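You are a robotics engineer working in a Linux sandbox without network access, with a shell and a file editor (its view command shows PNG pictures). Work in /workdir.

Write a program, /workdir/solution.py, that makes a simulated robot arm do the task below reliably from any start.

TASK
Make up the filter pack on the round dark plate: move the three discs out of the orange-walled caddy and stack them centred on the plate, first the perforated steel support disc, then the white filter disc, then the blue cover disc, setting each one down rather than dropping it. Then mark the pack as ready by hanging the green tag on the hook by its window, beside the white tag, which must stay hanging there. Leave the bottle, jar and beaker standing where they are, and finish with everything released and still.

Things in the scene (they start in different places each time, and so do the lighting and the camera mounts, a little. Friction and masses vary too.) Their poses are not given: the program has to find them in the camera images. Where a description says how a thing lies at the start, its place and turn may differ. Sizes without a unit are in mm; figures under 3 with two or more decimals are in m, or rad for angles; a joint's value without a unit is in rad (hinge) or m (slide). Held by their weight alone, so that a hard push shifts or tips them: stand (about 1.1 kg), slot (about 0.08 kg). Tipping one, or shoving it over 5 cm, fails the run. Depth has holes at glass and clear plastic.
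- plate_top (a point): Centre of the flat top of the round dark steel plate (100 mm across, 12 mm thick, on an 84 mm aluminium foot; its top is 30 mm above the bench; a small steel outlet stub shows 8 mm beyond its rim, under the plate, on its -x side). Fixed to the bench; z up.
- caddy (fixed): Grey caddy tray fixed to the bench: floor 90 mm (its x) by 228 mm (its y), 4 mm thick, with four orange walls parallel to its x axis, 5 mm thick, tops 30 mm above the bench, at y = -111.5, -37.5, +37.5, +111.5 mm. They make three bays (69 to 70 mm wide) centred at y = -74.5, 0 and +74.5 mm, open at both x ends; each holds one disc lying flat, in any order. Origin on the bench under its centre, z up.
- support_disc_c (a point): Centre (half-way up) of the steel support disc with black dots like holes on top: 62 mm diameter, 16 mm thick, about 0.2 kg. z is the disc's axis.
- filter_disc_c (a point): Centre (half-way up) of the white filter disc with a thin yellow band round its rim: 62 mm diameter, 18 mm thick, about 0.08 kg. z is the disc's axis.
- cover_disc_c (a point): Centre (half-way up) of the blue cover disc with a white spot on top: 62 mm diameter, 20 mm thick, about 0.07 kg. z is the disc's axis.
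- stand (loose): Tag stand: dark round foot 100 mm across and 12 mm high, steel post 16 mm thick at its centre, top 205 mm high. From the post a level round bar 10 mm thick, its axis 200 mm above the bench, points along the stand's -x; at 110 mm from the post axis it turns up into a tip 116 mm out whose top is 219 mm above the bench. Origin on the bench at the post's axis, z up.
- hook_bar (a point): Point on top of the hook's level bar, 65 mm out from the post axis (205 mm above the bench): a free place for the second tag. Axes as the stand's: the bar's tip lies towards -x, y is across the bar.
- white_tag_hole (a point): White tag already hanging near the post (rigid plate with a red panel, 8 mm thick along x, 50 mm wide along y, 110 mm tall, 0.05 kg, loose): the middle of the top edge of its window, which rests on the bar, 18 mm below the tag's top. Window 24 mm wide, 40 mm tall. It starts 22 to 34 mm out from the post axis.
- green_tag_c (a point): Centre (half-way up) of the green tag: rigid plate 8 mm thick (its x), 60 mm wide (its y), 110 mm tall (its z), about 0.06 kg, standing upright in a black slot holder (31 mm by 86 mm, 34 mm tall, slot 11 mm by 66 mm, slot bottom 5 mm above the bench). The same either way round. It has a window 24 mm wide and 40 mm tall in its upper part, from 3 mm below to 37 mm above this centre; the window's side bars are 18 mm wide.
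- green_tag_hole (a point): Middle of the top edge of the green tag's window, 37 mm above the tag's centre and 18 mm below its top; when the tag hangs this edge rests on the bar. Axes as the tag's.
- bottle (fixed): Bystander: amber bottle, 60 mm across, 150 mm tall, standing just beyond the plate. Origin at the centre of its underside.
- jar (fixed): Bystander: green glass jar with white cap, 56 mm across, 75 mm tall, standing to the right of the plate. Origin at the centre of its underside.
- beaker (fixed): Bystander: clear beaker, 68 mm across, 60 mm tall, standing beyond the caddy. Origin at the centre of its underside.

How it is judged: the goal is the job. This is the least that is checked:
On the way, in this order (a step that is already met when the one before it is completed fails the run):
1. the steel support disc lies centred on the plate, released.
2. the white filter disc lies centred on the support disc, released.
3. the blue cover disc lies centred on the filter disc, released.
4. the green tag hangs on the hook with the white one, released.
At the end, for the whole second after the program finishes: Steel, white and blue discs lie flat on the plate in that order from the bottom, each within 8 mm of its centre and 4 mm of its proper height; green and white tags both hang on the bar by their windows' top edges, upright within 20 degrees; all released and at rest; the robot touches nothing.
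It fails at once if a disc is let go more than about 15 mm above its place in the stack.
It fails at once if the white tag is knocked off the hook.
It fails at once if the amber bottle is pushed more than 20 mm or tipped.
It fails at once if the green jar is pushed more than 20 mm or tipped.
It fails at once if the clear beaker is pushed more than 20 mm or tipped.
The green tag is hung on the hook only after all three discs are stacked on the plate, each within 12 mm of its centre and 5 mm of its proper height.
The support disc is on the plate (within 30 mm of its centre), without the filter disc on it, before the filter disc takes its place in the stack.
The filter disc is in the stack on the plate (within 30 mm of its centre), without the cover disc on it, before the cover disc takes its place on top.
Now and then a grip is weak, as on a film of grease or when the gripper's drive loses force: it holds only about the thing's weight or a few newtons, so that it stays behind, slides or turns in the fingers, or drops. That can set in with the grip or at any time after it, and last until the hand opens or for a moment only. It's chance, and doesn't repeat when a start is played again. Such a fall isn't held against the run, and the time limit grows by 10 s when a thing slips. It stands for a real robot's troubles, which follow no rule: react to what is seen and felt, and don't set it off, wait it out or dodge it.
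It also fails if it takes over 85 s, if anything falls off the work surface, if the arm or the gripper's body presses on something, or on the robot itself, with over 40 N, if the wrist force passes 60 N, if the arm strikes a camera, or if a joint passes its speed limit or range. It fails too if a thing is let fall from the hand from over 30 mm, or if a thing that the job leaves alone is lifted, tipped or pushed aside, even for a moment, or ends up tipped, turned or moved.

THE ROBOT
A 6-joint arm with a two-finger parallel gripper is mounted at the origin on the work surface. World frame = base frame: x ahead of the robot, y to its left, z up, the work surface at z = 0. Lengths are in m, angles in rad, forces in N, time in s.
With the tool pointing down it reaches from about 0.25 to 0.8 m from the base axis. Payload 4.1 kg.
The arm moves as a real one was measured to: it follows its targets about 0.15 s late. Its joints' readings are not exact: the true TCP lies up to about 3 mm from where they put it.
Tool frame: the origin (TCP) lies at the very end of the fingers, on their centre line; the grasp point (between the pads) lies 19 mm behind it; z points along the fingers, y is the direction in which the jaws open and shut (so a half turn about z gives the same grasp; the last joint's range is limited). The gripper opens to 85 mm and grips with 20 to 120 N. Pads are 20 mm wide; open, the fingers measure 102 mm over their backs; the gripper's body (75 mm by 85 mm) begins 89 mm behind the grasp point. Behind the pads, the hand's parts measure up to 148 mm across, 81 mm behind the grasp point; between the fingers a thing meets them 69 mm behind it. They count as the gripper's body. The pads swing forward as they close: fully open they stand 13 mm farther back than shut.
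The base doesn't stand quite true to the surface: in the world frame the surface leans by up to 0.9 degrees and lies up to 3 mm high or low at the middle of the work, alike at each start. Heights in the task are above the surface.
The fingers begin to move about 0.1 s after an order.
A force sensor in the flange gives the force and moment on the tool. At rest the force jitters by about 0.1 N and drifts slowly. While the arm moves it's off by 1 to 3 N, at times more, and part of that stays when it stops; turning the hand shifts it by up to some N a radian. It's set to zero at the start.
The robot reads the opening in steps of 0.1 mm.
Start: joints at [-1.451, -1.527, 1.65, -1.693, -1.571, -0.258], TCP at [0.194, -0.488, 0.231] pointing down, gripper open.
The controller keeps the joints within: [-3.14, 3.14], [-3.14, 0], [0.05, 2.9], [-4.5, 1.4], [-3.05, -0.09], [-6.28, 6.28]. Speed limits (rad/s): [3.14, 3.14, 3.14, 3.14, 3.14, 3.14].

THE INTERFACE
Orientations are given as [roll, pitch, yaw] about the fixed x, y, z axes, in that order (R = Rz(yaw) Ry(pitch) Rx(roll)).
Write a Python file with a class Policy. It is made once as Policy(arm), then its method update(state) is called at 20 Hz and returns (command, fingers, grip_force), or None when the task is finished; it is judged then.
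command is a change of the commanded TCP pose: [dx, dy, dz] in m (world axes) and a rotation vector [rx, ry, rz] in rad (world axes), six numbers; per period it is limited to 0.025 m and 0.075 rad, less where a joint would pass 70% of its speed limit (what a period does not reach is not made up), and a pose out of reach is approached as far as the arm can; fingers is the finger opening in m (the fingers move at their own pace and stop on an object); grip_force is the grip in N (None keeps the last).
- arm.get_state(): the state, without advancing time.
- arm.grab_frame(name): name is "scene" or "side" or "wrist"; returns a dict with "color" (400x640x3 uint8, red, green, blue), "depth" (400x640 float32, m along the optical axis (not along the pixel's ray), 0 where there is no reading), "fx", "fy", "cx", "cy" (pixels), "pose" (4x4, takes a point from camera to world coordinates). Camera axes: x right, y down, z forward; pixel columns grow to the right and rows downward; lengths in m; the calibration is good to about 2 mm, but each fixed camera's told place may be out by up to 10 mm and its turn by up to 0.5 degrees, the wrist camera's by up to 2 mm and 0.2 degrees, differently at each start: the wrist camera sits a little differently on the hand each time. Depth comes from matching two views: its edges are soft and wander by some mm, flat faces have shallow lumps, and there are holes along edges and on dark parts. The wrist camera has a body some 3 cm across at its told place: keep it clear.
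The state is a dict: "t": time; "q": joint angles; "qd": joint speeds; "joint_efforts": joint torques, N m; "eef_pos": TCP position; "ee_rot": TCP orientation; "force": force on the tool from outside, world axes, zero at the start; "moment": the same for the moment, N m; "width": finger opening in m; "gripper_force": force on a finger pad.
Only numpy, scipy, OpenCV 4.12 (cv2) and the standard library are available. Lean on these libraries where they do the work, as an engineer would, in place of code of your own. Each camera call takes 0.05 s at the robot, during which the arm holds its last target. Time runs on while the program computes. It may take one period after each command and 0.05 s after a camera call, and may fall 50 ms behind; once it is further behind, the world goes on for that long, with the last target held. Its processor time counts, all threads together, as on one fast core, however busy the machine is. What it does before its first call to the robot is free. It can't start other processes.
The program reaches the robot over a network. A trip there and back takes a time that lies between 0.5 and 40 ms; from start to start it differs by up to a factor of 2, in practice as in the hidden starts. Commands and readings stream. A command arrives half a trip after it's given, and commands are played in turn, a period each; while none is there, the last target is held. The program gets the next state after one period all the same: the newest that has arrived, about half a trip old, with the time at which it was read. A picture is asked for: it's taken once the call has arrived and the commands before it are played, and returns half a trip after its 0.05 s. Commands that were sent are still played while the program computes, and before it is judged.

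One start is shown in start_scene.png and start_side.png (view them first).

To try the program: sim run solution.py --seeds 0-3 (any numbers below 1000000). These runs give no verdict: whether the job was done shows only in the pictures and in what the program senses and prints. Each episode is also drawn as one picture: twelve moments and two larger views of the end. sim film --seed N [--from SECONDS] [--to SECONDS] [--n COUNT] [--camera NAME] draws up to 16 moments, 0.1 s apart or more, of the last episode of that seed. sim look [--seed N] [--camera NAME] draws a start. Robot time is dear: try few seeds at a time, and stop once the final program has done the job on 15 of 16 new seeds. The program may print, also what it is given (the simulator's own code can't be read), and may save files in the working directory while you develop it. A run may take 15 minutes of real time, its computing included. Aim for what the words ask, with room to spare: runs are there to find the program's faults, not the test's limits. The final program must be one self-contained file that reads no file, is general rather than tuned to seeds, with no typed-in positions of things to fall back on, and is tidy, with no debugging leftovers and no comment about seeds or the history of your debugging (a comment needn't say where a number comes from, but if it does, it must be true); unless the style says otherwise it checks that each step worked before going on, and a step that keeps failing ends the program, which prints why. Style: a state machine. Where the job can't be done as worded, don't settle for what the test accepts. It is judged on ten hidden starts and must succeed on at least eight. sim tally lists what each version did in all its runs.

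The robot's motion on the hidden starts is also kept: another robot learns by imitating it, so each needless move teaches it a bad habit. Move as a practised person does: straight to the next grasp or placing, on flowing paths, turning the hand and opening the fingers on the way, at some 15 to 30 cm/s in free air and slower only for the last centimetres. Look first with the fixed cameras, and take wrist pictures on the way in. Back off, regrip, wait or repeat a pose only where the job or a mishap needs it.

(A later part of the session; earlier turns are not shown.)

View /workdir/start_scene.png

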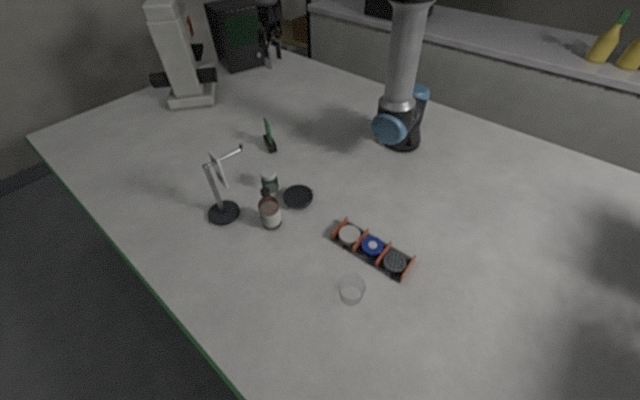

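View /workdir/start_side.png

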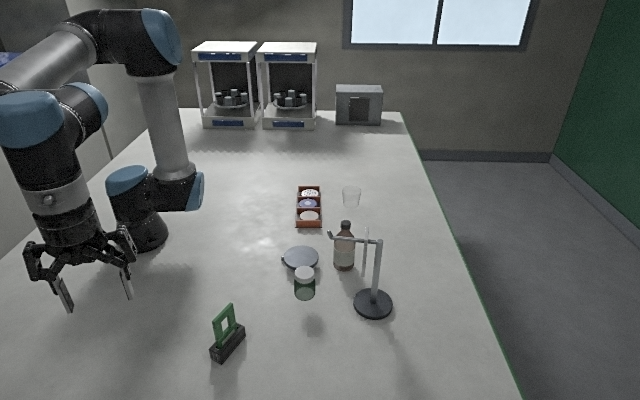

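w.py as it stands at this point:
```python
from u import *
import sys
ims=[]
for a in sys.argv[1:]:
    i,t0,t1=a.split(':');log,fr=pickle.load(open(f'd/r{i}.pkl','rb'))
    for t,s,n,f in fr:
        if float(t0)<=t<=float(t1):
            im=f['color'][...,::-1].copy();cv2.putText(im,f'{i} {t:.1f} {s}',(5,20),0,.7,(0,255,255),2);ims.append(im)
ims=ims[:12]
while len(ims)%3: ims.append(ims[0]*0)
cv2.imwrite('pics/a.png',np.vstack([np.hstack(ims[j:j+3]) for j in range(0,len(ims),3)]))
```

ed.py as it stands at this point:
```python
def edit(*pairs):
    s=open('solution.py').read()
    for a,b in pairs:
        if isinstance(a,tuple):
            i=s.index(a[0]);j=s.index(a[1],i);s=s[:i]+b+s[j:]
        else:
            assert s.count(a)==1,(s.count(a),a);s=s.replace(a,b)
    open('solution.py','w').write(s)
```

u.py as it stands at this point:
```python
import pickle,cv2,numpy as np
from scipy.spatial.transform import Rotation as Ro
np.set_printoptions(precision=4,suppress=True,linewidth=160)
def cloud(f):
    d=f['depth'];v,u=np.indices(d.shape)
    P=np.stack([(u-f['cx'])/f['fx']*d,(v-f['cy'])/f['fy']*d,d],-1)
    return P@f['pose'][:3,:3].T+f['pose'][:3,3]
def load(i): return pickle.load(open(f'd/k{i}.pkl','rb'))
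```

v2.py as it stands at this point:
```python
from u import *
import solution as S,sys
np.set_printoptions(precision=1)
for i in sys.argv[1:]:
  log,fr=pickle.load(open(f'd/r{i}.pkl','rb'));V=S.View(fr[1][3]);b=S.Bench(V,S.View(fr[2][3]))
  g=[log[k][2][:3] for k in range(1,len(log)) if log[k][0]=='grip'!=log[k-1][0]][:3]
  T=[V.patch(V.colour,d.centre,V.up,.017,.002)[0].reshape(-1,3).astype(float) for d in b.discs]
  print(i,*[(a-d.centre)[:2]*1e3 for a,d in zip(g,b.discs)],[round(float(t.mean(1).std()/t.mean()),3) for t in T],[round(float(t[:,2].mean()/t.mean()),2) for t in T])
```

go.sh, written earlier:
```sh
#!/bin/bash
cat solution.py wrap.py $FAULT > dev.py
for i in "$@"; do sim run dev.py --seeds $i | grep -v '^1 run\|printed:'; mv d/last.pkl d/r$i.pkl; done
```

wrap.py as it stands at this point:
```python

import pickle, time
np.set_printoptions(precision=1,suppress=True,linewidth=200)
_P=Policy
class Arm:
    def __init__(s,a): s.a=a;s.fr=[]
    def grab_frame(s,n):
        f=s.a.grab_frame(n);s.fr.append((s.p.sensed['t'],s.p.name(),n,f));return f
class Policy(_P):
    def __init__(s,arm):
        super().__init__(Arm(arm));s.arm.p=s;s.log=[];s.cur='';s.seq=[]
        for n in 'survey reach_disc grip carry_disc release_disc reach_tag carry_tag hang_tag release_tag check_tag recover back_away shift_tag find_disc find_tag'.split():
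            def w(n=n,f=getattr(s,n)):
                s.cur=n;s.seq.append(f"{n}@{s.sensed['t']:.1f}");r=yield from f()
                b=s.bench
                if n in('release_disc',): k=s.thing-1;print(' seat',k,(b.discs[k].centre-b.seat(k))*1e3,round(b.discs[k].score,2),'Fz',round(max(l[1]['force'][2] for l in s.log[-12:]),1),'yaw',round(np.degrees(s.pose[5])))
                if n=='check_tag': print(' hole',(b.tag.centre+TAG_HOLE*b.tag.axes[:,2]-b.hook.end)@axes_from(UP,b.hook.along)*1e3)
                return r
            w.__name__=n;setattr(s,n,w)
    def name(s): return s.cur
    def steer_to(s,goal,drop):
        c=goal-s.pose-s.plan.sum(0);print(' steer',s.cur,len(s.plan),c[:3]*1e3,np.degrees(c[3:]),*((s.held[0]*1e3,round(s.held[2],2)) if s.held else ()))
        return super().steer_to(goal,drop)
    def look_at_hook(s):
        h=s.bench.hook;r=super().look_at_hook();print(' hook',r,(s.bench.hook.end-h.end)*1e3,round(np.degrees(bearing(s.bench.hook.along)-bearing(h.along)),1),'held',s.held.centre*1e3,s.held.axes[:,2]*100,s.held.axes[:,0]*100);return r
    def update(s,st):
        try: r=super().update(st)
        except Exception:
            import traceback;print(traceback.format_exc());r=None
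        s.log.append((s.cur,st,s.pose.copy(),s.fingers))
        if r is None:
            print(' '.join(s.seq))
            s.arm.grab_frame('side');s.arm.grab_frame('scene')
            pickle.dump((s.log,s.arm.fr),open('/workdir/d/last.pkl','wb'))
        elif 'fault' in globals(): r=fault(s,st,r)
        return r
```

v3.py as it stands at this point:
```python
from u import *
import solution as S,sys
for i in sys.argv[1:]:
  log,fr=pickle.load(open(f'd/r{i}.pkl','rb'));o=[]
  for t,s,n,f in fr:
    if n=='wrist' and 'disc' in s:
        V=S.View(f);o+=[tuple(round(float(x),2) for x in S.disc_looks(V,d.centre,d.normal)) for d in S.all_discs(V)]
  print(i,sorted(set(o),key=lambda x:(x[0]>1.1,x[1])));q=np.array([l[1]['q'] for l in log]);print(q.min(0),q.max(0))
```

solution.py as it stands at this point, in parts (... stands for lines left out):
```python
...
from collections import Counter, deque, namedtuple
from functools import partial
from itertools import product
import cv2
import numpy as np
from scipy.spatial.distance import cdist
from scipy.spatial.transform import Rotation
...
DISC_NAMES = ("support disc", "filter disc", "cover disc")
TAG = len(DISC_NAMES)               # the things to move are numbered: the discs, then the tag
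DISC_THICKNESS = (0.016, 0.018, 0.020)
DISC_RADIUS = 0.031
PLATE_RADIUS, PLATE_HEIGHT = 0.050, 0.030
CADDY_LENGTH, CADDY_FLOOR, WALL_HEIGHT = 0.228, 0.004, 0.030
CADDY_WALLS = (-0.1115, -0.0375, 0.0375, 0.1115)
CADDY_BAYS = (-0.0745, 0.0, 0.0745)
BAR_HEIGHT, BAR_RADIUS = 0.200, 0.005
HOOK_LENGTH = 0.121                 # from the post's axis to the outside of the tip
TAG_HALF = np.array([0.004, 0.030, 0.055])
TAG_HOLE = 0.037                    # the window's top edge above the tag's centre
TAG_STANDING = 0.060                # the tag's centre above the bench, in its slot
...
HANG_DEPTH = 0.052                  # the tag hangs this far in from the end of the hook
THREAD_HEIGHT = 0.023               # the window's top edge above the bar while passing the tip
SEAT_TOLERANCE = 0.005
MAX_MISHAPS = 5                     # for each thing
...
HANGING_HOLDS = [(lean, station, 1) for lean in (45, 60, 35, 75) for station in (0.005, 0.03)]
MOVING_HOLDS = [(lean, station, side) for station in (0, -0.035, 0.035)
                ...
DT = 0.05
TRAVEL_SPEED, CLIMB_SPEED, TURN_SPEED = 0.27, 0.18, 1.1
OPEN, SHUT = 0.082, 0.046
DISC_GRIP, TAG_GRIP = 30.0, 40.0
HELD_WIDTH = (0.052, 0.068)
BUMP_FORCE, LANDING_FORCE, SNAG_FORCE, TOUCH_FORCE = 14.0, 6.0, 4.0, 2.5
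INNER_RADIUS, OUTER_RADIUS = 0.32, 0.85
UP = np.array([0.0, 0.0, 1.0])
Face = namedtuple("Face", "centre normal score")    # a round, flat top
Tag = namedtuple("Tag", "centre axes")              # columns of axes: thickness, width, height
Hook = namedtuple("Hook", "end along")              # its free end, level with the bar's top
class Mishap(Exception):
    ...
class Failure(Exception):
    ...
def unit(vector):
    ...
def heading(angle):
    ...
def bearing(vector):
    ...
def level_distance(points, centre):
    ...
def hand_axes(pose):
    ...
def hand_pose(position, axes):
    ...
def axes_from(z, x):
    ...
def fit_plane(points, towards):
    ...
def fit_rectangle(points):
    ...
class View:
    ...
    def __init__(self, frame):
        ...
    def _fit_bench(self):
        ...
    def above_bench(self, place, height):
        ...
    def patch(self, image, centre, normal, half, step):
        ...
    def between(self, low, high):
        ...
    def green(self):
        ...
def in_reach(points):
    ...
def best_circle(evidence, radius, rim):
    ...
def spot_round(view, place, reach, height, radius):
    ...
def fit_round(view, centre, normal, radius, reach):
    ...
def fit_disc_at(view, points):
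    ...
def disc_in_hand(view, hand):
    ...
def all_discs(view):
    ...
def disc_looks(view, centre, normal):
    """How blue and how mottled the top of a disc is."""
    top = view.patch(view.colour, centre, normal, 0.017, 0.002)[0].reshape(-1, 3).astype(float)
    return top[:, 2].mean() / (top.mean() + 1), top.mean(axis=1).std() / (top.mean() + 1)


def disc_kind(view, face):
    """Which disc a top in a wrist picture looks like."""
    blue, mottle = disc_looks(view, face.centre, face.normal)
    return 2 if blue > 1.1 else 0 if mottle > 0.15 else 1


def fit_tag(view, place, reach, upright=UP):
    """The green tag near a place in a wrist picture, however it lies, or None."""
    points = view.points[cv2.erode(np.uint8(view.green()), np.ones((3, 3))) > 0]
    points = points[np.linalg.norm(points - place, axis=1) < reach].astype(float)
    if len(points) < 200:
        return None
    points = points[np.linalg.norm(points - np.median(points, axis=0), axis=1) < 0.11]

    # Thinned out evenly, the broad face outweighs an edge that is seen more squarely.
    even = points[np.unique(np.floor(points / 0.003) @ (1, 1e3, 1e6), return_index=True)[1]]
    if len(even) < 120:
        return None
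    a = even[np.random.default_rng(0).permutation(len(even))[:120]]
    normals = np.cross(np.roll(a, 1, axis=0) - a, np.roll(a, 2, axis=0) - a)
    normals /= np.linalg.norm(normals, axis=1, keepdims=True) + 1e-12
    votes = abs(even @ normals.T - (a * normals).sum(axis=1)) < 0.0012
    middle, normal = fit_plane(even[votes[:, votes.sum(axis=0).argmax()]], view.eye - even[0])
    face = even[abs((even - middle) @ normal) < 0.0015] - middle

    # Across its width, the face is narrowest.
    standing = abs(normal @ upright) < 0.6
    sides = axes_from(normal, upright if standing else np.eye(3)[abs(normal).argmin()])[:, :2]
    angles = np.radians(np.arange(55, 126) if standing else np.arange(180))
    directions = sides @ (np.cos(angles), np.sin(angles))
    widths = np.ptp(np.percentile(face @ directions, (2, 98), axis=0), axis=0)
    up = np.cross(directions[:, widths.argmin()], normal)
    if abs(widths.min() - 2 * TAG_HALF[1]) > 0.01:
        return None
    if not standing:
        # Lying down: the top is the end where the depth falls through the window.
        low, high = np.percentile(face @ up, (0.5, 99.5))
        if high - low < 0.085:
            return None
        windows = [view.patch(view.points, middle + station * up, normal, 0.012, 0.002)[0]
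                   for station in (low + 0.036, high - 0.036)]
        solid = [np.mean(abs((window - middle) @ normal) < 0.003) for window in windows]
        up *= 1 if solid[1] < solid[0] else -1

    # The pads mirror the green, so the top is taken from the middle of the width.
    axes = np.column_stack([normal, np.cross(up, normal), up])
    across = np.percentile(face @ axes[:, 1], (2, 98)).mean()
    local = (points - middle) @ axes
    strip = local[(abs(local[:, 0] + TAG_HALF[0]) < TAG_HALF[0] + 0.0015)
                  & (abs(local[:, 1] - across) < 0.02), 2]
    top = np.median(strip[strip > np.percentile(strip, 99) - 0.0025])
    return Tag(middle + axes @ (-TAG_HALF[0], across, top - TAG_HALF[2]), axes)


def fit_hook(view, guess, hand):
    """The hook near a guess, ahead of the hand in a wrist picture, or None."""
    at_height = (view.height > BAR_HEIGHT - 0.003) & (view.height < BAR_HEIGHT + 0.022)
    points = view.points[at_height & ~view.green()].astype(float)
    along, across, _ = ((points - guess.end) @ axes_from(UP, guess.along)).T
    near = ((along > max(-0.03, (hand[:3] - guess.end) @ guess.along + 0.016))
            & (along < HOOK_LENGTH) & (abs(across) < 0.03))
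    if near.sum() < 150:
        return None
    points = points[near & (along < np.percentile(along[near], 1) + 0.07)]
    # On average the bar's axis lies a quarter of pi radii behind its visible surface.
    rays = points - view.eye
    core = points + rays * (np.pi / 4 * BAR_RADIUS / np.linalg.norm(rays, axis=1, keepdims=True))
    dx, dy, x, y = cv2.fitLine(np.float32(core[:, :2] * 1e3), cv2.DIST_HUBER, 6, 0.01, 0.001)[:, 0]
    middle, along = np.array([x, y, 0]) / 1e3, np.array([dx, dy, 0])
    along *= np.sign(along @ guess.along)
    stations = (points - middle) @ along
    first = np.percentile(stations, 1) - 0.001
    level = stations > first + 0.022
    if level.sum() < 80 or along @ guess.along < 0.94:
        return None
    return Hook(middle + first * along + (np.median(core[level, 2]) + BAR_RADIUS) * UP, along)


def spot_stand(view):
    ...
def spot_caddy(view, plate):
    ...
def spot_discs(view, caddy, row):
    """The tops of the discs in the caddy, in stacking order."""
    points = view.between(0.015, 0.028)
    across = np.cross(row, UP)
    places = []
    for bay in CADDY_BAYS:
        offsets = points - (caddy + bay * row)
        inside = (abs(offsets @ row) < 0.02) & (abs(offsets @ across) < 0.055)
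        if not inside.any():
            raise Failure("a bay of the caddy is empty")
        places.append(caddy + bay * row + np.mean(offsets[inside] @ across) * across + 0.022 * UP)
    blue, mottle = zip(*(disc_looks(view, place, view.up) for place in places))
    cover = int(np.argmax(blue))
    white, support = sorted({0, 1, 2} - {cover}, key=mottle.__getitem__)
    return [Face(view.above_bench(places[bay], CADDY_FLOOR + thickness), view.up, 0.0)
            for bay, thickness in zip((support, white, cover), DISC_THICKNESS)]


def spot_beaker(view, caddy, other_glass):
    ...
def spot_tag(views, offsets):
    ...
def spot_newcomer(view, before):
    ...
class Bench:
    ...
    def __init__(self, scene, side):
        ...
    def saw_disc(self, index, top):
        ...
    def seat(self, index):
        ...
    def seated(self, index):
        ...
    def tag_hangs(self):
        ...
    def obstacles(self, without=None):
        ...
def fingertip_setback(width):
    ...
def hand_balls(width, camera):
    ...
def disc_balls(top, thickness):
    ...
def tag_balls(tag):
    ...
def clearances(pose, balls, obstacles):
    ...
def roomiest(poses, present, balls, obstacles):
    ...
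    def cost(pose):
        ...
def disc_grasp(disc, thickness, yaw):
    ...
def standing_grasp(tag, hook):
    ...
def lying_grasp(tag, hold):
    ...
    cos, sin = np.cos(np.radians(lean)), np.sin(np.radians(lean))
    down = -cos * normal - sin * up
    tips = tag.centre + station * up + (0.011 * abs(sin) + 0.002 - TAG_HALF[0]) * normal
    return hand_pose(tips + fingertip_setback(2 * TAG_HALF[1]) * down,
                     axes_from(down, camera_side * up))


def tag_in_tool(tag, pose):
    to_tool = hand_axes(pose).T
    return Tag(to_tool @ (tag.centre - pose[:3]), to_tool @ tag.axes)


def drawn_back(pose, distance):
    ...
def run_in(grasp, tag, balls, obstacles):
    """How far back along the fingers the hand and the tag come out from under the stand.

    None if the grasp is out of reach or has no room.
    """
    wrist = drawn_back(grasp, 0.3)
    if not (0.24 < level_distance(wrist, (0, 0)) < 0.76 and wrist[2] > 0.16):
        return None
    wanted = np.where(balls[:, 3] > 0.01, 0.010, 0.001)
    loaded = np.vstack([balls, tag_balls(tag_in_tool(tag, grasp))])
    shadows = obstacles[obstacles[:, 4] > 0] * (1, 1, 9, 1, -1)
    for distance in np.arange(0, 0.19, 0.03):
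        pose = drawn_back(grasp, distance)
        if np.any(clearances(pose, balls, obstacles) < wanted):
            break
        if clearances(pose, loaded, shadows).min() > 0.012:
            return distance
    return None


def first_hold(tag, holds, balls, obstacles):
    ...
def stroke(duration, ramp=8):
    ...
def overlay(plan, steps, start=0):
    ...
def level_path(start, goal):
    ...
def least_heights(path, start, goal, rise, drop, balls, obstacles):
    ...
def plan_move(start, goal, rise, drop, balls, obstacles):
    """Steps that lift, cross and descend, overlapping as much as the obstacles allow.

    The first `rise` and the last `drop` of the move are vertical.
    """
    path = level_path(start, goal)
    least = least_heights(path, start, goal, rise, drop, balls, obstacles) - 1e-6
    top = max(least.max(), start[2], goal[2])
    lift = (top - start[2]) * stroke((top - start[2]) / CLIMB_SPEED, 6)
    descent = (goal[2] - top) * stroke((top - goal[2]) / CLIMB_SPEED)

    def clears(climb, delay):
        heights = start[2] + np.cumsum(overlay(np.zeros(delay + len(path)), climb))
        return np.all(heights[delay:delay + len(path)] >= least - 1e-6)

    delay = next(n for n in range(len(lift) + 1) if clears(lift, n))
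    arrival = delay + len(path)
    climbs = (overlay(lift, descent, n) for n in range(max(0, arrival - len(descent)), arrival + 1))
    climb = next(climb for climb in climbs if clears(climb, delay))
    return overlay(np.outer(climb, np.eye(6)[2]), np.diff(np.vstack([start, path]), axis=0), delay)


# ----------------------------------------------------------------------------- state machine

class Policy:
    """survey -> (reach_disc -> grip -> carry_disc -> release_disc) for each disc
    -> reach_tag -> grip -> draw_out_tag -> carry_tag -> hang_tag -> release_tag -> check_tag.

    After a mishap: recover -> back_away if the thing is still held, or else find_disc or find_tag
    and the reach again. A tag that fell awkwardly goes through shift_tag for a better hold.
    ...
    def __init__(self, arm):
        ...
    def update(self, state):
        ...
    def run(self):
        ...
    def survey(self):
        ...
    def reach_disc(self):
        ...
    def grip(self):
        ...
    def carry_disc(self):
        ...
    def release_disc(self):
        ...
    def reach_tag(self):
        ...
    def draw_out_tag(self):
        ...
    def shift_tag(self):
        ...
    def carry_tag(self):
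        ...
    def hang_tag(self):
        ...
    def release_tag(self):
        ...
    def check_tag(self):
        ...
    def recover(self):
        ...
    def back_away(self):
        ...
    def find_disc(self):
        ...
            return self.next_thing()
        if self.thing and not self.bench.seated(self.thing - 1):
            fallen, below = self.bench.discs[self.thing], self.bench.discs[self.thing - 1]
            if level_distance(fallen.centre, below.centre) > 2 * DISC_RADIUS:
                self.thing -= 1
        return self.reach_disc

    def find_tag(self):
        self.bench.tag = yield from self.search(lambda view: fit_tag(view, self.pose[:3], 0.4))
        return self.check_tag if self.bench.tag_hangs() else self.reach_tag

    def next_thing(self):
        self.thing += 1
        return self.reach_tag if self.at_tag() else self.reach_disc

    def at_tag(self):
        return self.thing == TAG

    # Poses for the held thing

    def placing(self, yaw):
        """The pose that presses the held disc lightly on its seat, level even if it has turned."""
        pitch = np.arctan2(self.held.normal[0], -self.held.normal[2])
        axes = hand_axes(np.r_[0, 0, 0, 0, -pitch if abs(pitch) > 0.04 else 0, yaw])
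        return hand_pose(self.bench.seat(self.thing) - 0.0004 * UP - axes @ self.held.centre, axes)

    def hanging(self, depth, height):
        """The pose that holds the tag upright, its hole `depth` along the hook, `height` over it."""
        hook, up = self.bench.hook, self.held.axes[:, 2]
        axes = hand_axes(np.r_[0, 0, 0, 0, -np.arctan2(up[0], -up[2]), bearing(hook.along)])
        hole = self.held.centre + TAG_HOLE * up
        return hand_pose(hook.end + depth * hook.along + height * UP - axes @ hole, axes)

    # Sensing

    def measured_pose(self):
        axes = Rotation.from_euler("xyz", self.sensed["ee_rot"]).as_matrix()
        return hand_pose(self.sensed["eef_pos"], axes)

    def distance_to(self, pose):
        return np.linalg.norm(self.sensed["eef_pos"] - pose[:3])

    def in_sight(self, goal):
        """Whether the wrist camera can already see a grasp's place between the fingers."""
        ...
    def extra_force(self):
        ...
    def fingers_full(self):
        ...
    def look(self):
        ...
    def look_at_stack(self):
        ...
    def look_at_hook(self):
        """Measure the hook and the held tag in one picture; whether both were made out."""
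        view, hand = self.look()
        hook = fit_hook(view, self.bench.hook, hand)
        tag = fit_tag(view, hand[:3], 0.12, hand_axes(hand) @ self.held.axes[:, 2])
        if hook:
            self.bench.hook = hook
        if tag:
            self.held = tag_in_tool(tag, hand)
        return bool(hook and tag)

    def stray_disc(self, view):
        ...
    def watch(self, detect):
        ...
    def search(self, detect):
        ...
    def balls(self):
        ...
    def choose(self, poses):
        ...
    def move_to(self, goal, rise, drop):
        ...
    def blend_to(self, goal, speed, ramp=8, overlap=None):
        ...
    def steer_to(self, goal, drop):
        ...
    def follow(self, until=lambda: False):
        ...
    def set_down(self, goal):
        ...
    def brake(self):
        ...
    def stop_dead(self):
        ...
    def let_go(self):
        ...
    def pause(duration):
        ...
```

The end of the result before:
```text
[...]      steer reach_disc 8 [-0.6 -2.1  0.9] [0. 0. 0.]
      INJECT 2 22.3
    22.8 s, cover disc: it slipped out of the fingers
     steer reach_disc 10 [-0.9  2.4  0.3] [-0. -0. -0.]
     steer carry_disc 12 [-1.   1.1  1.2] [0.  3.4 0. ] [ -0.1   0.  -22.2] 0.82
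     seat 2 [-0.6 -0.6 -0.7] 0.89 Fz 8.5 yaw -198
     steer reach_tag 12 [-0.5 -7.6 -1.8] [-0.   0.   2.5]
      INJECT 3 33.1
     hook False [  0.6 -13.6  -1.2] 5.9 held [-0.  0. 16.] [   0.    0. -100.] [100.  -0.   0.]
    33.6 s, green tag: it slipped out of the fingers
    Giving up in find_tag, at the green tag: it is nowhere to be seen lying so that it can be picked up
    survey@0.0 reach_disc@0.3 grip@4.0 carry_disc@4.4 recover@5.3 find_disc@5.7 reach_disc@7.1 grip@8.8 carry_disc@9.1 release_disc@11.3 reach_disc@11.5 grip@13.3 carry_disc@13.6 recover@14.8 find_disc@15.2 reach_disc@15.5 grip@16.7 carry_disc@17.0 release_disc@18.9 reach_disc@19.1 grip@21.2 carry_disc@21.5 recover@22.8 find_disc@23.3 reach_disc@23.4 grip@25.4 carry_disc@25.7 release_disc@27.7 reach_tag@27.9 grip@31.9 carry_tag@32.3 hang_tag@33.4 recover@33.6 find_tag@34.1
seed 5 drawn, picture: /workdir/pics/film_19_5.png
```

```bash
cd /workdir; wc -l solution.py; ls -la d/r*; python3 w.py 4:25:42; python3 -c "
import cv2,numpy as np
cv2.imwrite('pics/b.png',np.vstack([cv2.imread(f'pics/{n}.png')[675:] for n in('film_18_7','film_19_5')]))"
```

View /workdir/pics/b.png

View /workdir/pics/a.png

```text
1169 solution.py
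-rw-r--r-- 1 agent agent 34326487 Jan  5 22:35 d/r0.pkl
-rw-r--r-- 1 agent agent 45156205 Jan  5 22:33 d/r1.pkl
-rw-r--r-- 1 agent agent 39713117 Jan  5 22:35 d/r2.pkl
-rw-r--r-- 1 agent agent 34326490 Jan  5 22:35 d/r3.pkl
-rw-r--r-- 1 agent agent 57818418 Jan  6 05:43 d/r4.pkl
-rw-r--r-- 1 agent agent 67108864 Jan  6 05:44 d/r5.pkl
-rw-r--r-- 1 agent agent 59710569 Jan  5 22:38 d/r6.pkl
-rw-r--r-- 1 agent agent 67108864 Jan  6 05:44 d/r7.pkl
```

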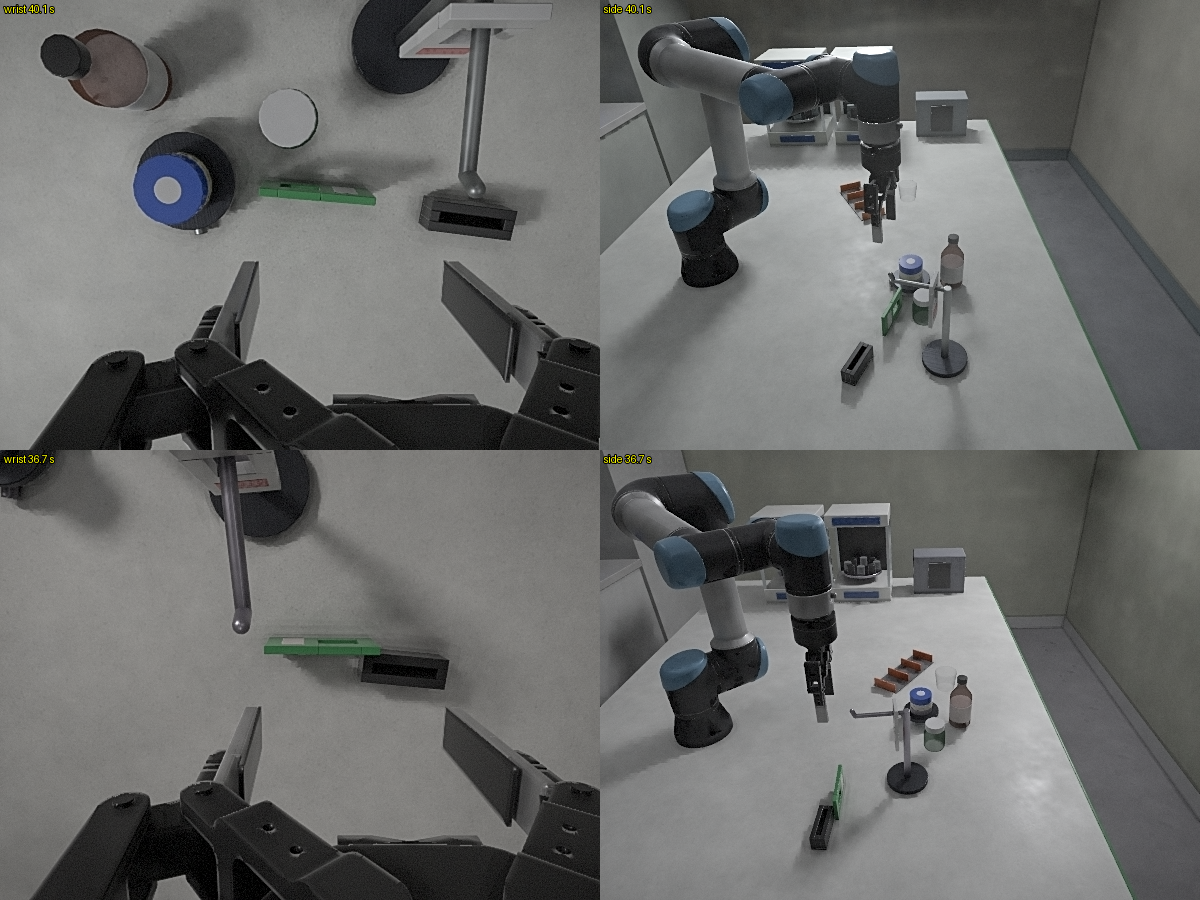

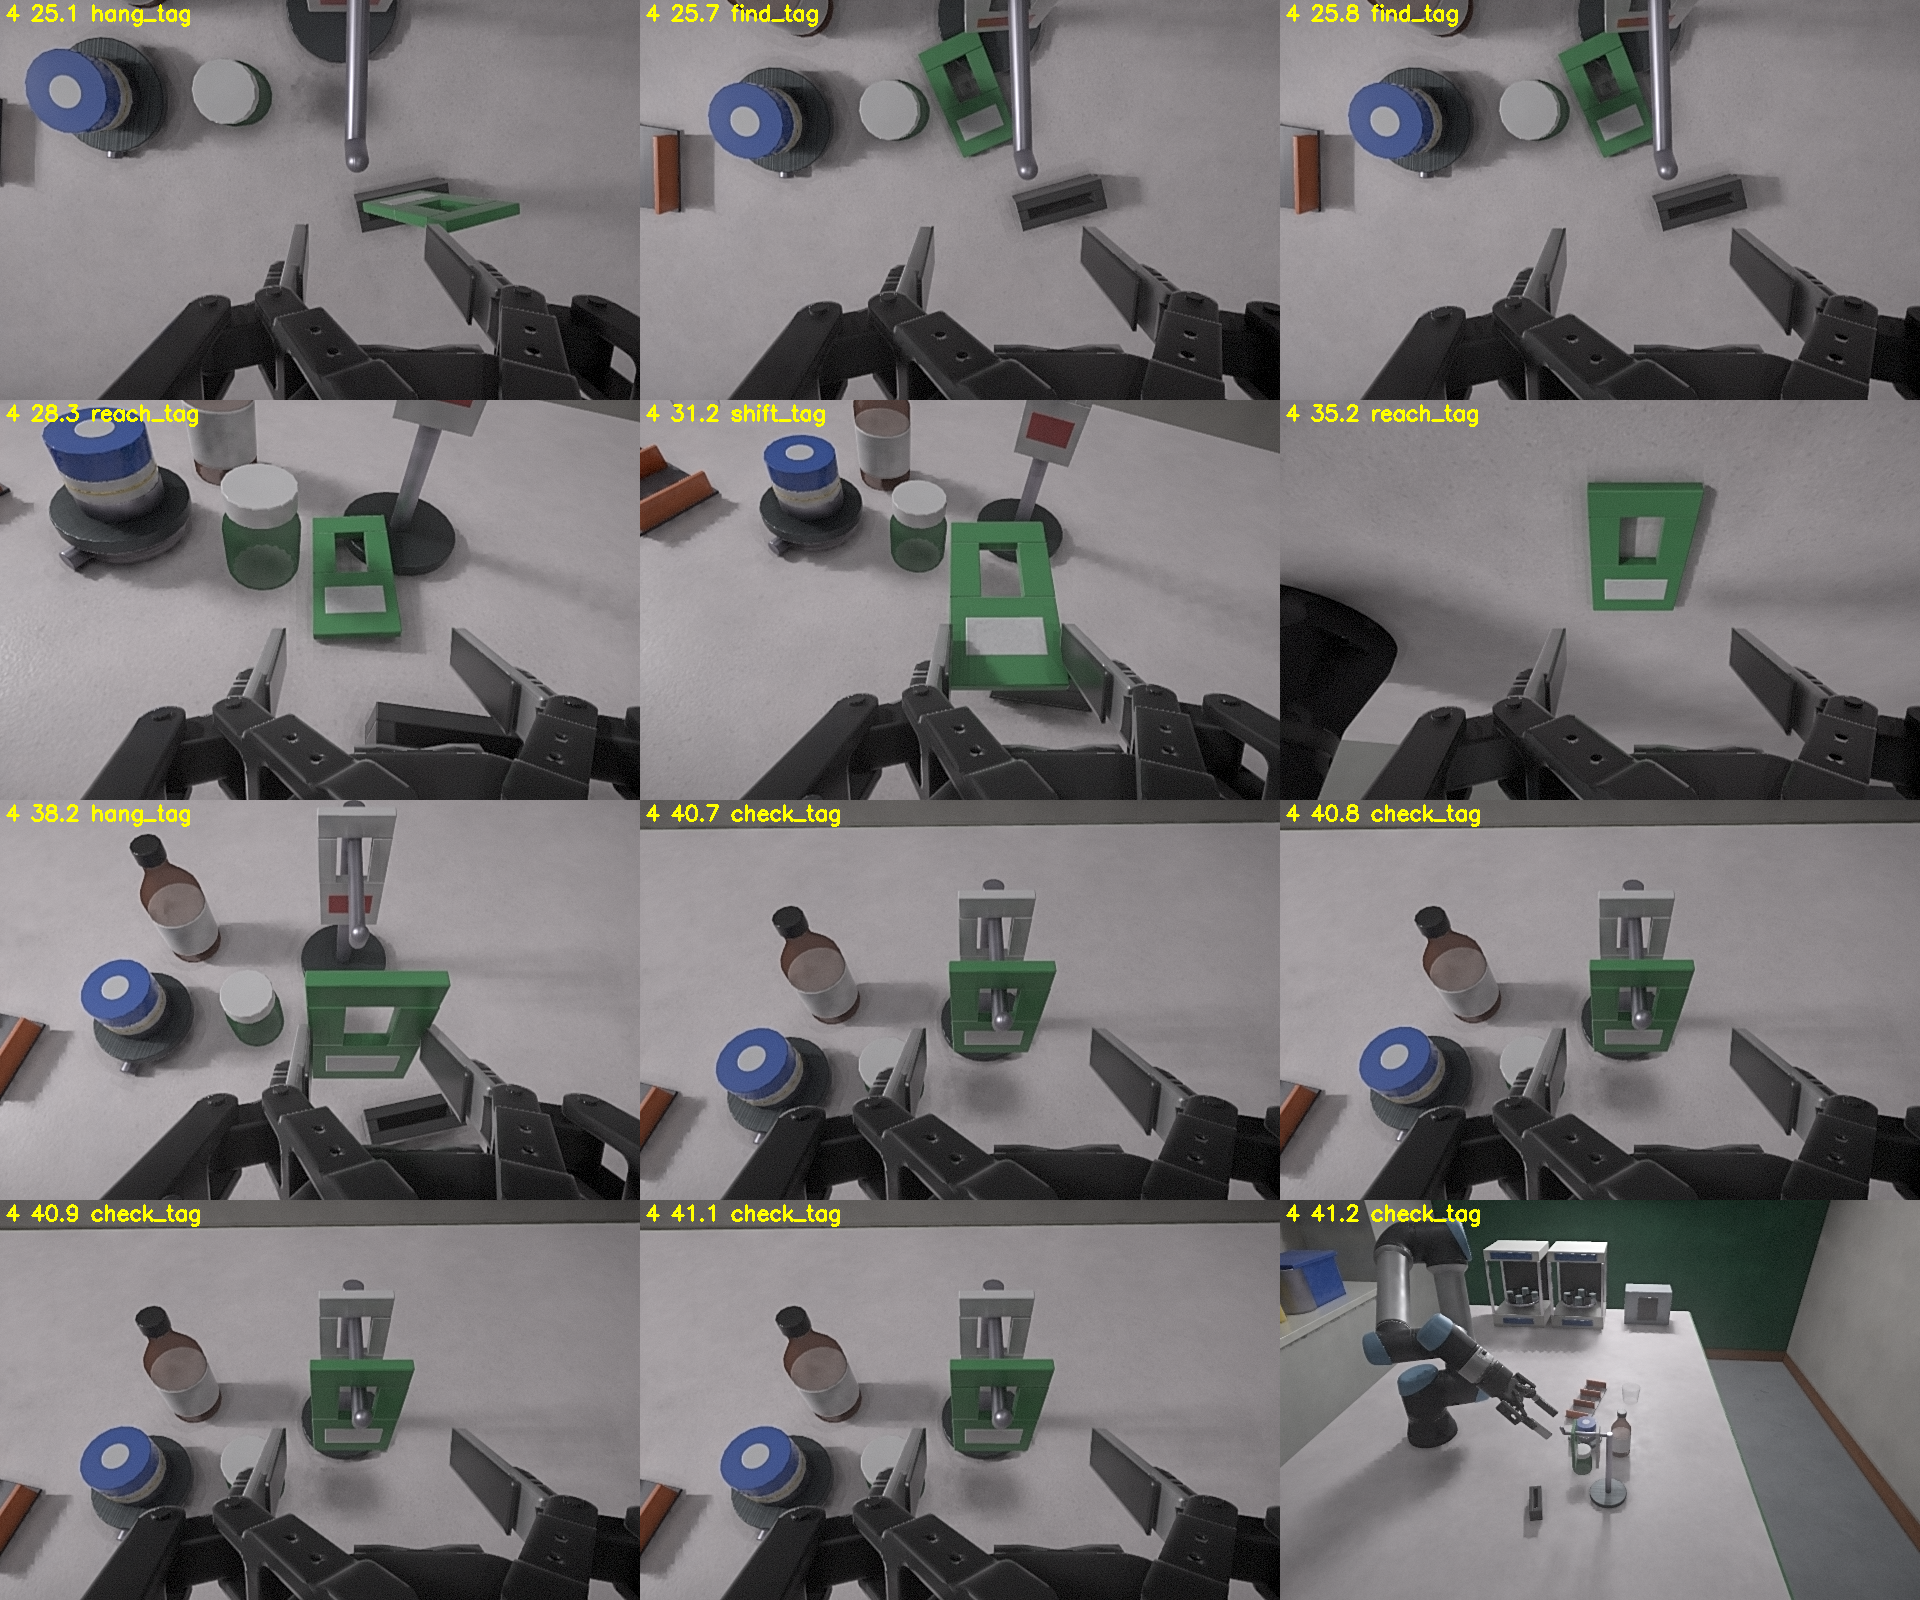

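```bash
cd /workdir; grep -c "def tip_tag" solution.py; python3 - <<'E'
from ed import edit
edit(
(('    """How blue and how mottled','def fit_tag(view'),'''    """How blue and how dotted the top of a disc is."""
    top = np.float32(view.patch(view.colour, centre, normal, 0.018, 0.001)[0]) + 1
    grey = cv2.GaussianBlur(top.mean(axis=2), (0, 0), 1)
    filled = cv2.morphologyEx(grey, cv2.MORPH_CLOSE, np.ones((9, 9)))
    return top[..., 2].mean() / top.mean(), 1 - (grey / filled)[4:-4, 4:-4].mean()


def disc_kind(view, face):
    """Which disc a top in a wrist picture looks like."""
    blue, dotted = disc_looks(view, face.centre, face.normal)
    return 2 if blue > 1.1 else 0 if dotted > 0.06 else 1


def tag_points(view, place, reach):
    """The cluster of green points near a place."""
    points = view.points[cv2.erode(np.uint8(view.green()), np.ones((3, 3))) > 0]
    points = points[np.linalg.norm(points - place, axis=1) < reach].astype(float)
    points = points[level_distance(points, (0, 0)) < OUTER_RADIUS]
    if len(points):
        points = points[np.linalg.norm(points - np.median(points, axis=0), axis=1) < 0.11]
    return points


def fit_tag_on_edge(view, place, reach):
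    """The green tag balanced on a long edge, from above, or None. Either end may be its top."""
    points = tag_points(view, place, reach)
    if len(points) < 100:
        return None
    axes = axes_from(heading(fit_rectangle(points[:, :2])[1]), UP)[:, (1, 0, 2)] * (-1, 1, 1)
    low, high = np.percentile(points @ axes, (2, 98), axis=0)
    if high[0] - low[0] > 0.02 or high[2] - low[2] < 0.085:
        return None
    return Tag(axes @ ((low[0] + high[0]) / 2, high[1] - TAG_HALF[1], (low[2] + high[2]) / 2), axes)


'''),
(('''    """The green tag near a place in a wrist''','''    # Thinned out evenly'''),'''    """The green tag, standing or lying near a place in a wrist picture, or None."""
    points = tag_points(view, place, reach)

'''),
("blue, mottle = zip","blue, dotted = zip"),("key=mottle","key=dotted"),
("    points = view.points[at_height & ~view.green()].astype(float)\n",
 "    solid = cv2.morphologyEx(np.uint8(at_height & ~view.green()), cv2.MORPH_OPEN, np.ones((5, 5)))\n    points = view.points[solid > 0].astype(float)\n"),
(("    def find_tag","    def next_thing"),'''    def find_tag(self):
        self.bench.tag = tag = yield from self.search(
            lambda view: fit_tag_on_edge(view, self.pose[:3], 0.4) or fit_tag(view, self.pose[:3], 0.4))
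        if self.bench.tag_hangs():
            return self.check_tag
        return self.tip_tag if abs(tag.axes[2, 1]) > 0.9 else self.reach_tag

    def tip_tag(self):
        """Nudge a tag that landed on its long edge over onto its face, where it can be taken."""
        balls, obstacles = self.balls(), self.bench.obstacles(TAG)
        options = []
        for way, lean, camera_side in product((1, -1), (0, 25, -25, 45), (1, -1)):
            start, push, fallen = tipping_push(self.bench.tag, way, lean, camera_side)
            distance = run_in(start, None, balls, obstacles)
            if distance is not None and run_in(start + push, None, balls, obstacles) is not None:
                awkward = sum(not first_hold(fallen, holds, balls, obstacles)
                              for holds in (HANGING_HOLDS, HANGING_HOLDS + MOVING_HOLDS))
                cost = 10 * awkward + 20 * distance + np.linalg.norm(start[3:] - self.pose[3:])
                options.append((cost, start, push, distance))
        if not options:
            raise Failure("it stands on edge where the hand has no room")
        _, start, push, distance = min(options, key=lambda option: option[0])
        self.fingers = SHUT
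        self.move_to(drawn_back(start, distance), rise=0.0, drop=0.03 - distance)
        for goal in (start, start + push, start, drawn_back(start, max(distance, 0.06))):
            self.blend_to(goal, 0.1, overlap=3)
        yield from self.follow()
        self.fingers = OPEN
        self.mishaps[TAG] += 1
        return self.recover

'''),
('''    loaded = np.vstack([balls, tag_balls(tag_in_tool(tag, grasp))])
    shadows = obstacles[obstacles[:, 4] > 0] * (1, 1, 9, 1, -1)
''','''    loaded = np.vstack([balls, tag_balls(tag_in_tool(tag, grasp))]) if tag else balls
    columns = obstacles[obstacles[:, 4] > 0]        # all that is under or over an overhang
    columns[:, 2], columns[:, 4] = np.inf, -np.inf
'''),
("loaded, shadows)","loaded, columns)"),
("the hand and the tag come out from under the stand.","the hand, with the tag if given, is out from under the stand."),
("def tag_in_tool(",'''def tipping_push(tag, way, lean, camera_side):
    """For a tag on edge: the pose beside it, the push that tips it one way, and how it then lies."""
    ahead, lean = way * tag.axes[:, 0], np.radians(lean)
    down = np.sin(lean) * ahead - np.cos(lean) * UP
    tips = tag.centre + 0.014 * UP - 0.028 * ahead
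    start = hand_pose(tips + fingertip_setback(SHUT) * down, axes_from(down, camera_side * ahead))
    fallen = Tag(tag.centre + 0.034 * ahead - 0.026 * UP, axes_from(tag.axes[:, 2], UP))
    return start, np.r_[0.032 * ahead, 0, 0, 0], fallen


def tag_in_tool('''),
("goes through shift_tag for a better hold.","goes through tip_tag or shift_tag first."),
('''        if tag:
            self.held = tag_in_tool(tag, hand)
        return bool(hook and tag)''','''        held = tag and tag_in_tool(tag, hand)
        if held and abs(held.centre[1]) < 0.008:
            self.held = held
            return bool(hook)
        return False'''),
)
E
sed -i 's/shift_tag find_disc/shift_tag tip_tag find_disc/; s/(s.log,s.arm.fr)/(s.log,s.arm.fr[:3]+s.arm.fr[3:][-30:])/' wrap.py
sed -i 's/sorted(set(o),key=lambda x:(x\[0\]>1.1,x\[1\]))/sorted(set(x[1] for x in o if x[0]<1.1))/; s/;q=np.*//' v3.py; python3 v3.py 0 1 2 3 4 6
cat > v2.py <<'E'
from u import *
import solution as S,sys
for i in range(8):
  st,fr=load(i);V=S.View(fr['scene'][0]);b=S.Bench(V,S.View(fr['side'][0]))
  print(i,np.array([S.disc_looks(V,d.centre,V.up) for d in b.discs]).T.ravel())
E
python3 v2.py
(cat fault.py; echo 'DROPS={3:[.8]}')>f.py; FAULT=f.py ./go.sh 7 5 | grep -v 'steer .*disc'
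```

```text
0
0 [0.0, 0.01, 0.11, 0.13]
1 [0.0, 0.01, 0.02, 0.1, 0.11, 0.12]
2 [0.0, 0.01, 0.12, 0.14, 0.15]
3 [0.0, 0.01, 0.13, 0.14, 0.15]
4 [0.0, 0.01, 0.04, 0.08, 0.11, 0.12, 0.13, 0.14]
6 [0.0, 0.01, 0.02, 0.13, 0.14, 0.15]
0 [1.0107 0.9826 1.1976 0.0355 0.0089 0.0106]
1 [1.0155 0.9774 1.253  0.0548 0.0089 0.0159]
2 [0.9843 0.9874 1.2019 0.035  0.0075 0.0034]
3 [0.9853 0.9602 1.1936 0.0292 0.0048 0.0092]
4 [1.0123 0.9834 1.1801 0.0346 0.0105 0.0104]
5 [1.0188 0.9883 1.2293 0.0509 0.0076 0.0103]
6 [1.0074 0.9748 1.1641 0.0509 0.0074 0.0131]
7 [0.991  0.9702 1.2297 0.0437 0.0076 0.0131]
seed 7: ran (46.18 s, 0.08 s of it while the program computed)
  peaks (forces smoothed over 0.04 s; joint_speed as a share of its limit): {'wrist_N': 14.17, 'joint_speed': 0.47}
     seat 0 [-0.  0.  0.] 0.93 Fz 5.6 yaw -48
     seat 1 [0.  0.6 0. ] 0.93 Fz 3.5 yaw -48
    18.0 s, cover disc: it slipped out of the fingers
     seat 2 [0.6 0.6 0.1] 0.94 Fz 7.6 yaw -63
     steer reach_tag 12 [1.7 2.3 2.1] [ 0.   0.  -0.5]
      INJECT 3 26.9
     hook True [0.3 2.2 2.6] 2.7 held [ 0.6 -1.4 16.8] [   0.2    1.7 -100. ] [100.   -1.    0.2]
    27.4 s, green tag: it slipped out of the fingers
     steer reach_tag 12 [-0.8 -0.1  0.5] [ 1.3 -0.2  0. ]
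     steer reach_tag 12 [-0.   3.3 -1. ] [-1.2  1.2  0.2]
     hook True [-2.   0.7 -0.4] -0.2 held [ 0.4 -1.1  3. ] [ 70.4  -1.7 -71. ] [-71.    1.5 -70.4]
     hole [50.6 -0.9 -1.6]
    The pack is stacked and the green tag hangs on the hook.
    survey@0.0 reach_disc@0.3 grip@4.3 carry_disc@4.6 release_disc@7.4 reach_disc@7.6 grip@10.6 carry_disc@10.9 release_disc@14.3 reach_disc@14.5 grip@17.2 carry_disc@17.6 recover@18.0 find_disc@18.5 reach_disc@18.6 grip@19.8 carry_disc@20.1 release_disc@23.2 reach_tag@23.4 grip@25.7 carry_tag@26.1 hang_tag@27.0 recover@27.4 find_tag@27.8 tip_tag@27.9 recover@32.0 find_tag@32.3 reach_tag@32.6 grip@35.0 shift_tag@35.3 reach_tag@37.1 grip@39.0 carry_tag@39.3 hang_tag@41.8 release_tag@43.3 check_tag@44.2
seed 7 drawn, picture: /workdir/pics/film_20_7.png
seed 5: ran (27.69 s)
  peaks (forces smoothed over 0.04 s; joint_speed as a share of its limit): {'wrist_N': 11.05, 'joint_speed': 0.49}
     seat 0 [ 0.  -0.  -0.3] 0.92 Fz 3.9 yaw -138
     seat 1 [ 0.9 -0.  -0.4] 0.95 Fz 9.8 yaw -138
     seat 2 [ 0.9 -0.  -0.3] 0.95 Fz 9.9 yaw -123
     steer reach_tag 12 [-0.4 -7.1 -1.5] [ 0.  -0.   2.2]
      INJECT 3 20.8
     hook False [  0.7 -13.5  -1.2] 5.6 held [-0.1  1.5 15.9] [  0.4  -7.  -99.8] [100.    0.    0.4]
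    21.4 s, green tag: it slipped out of the fingers
    Giving up in reach_tag, at the green tag: it lies where the hand has no room to take it
    survey@0.0 reach_disc@0.3 grip@4.0 carry_disc@4.4 release_disc@6.5 reach_disc@6.7 grip@8.5 carry_disc@8.8 release_disc@11.2 reach_disc@11.4 grip@13.5 carry_disc@13.8 release_disc@16.4 reach_tag@16.6 grip@19.7 carry_tag@20.0 hang_tag@21.2 recover@21.4 find_tag@21.8 tip_tag@21.9 recover@25.7 find_tag@26.0 reach_tag@26.2
seed 5 drawn, picture: /workdir/pics/film_21_5.png
```

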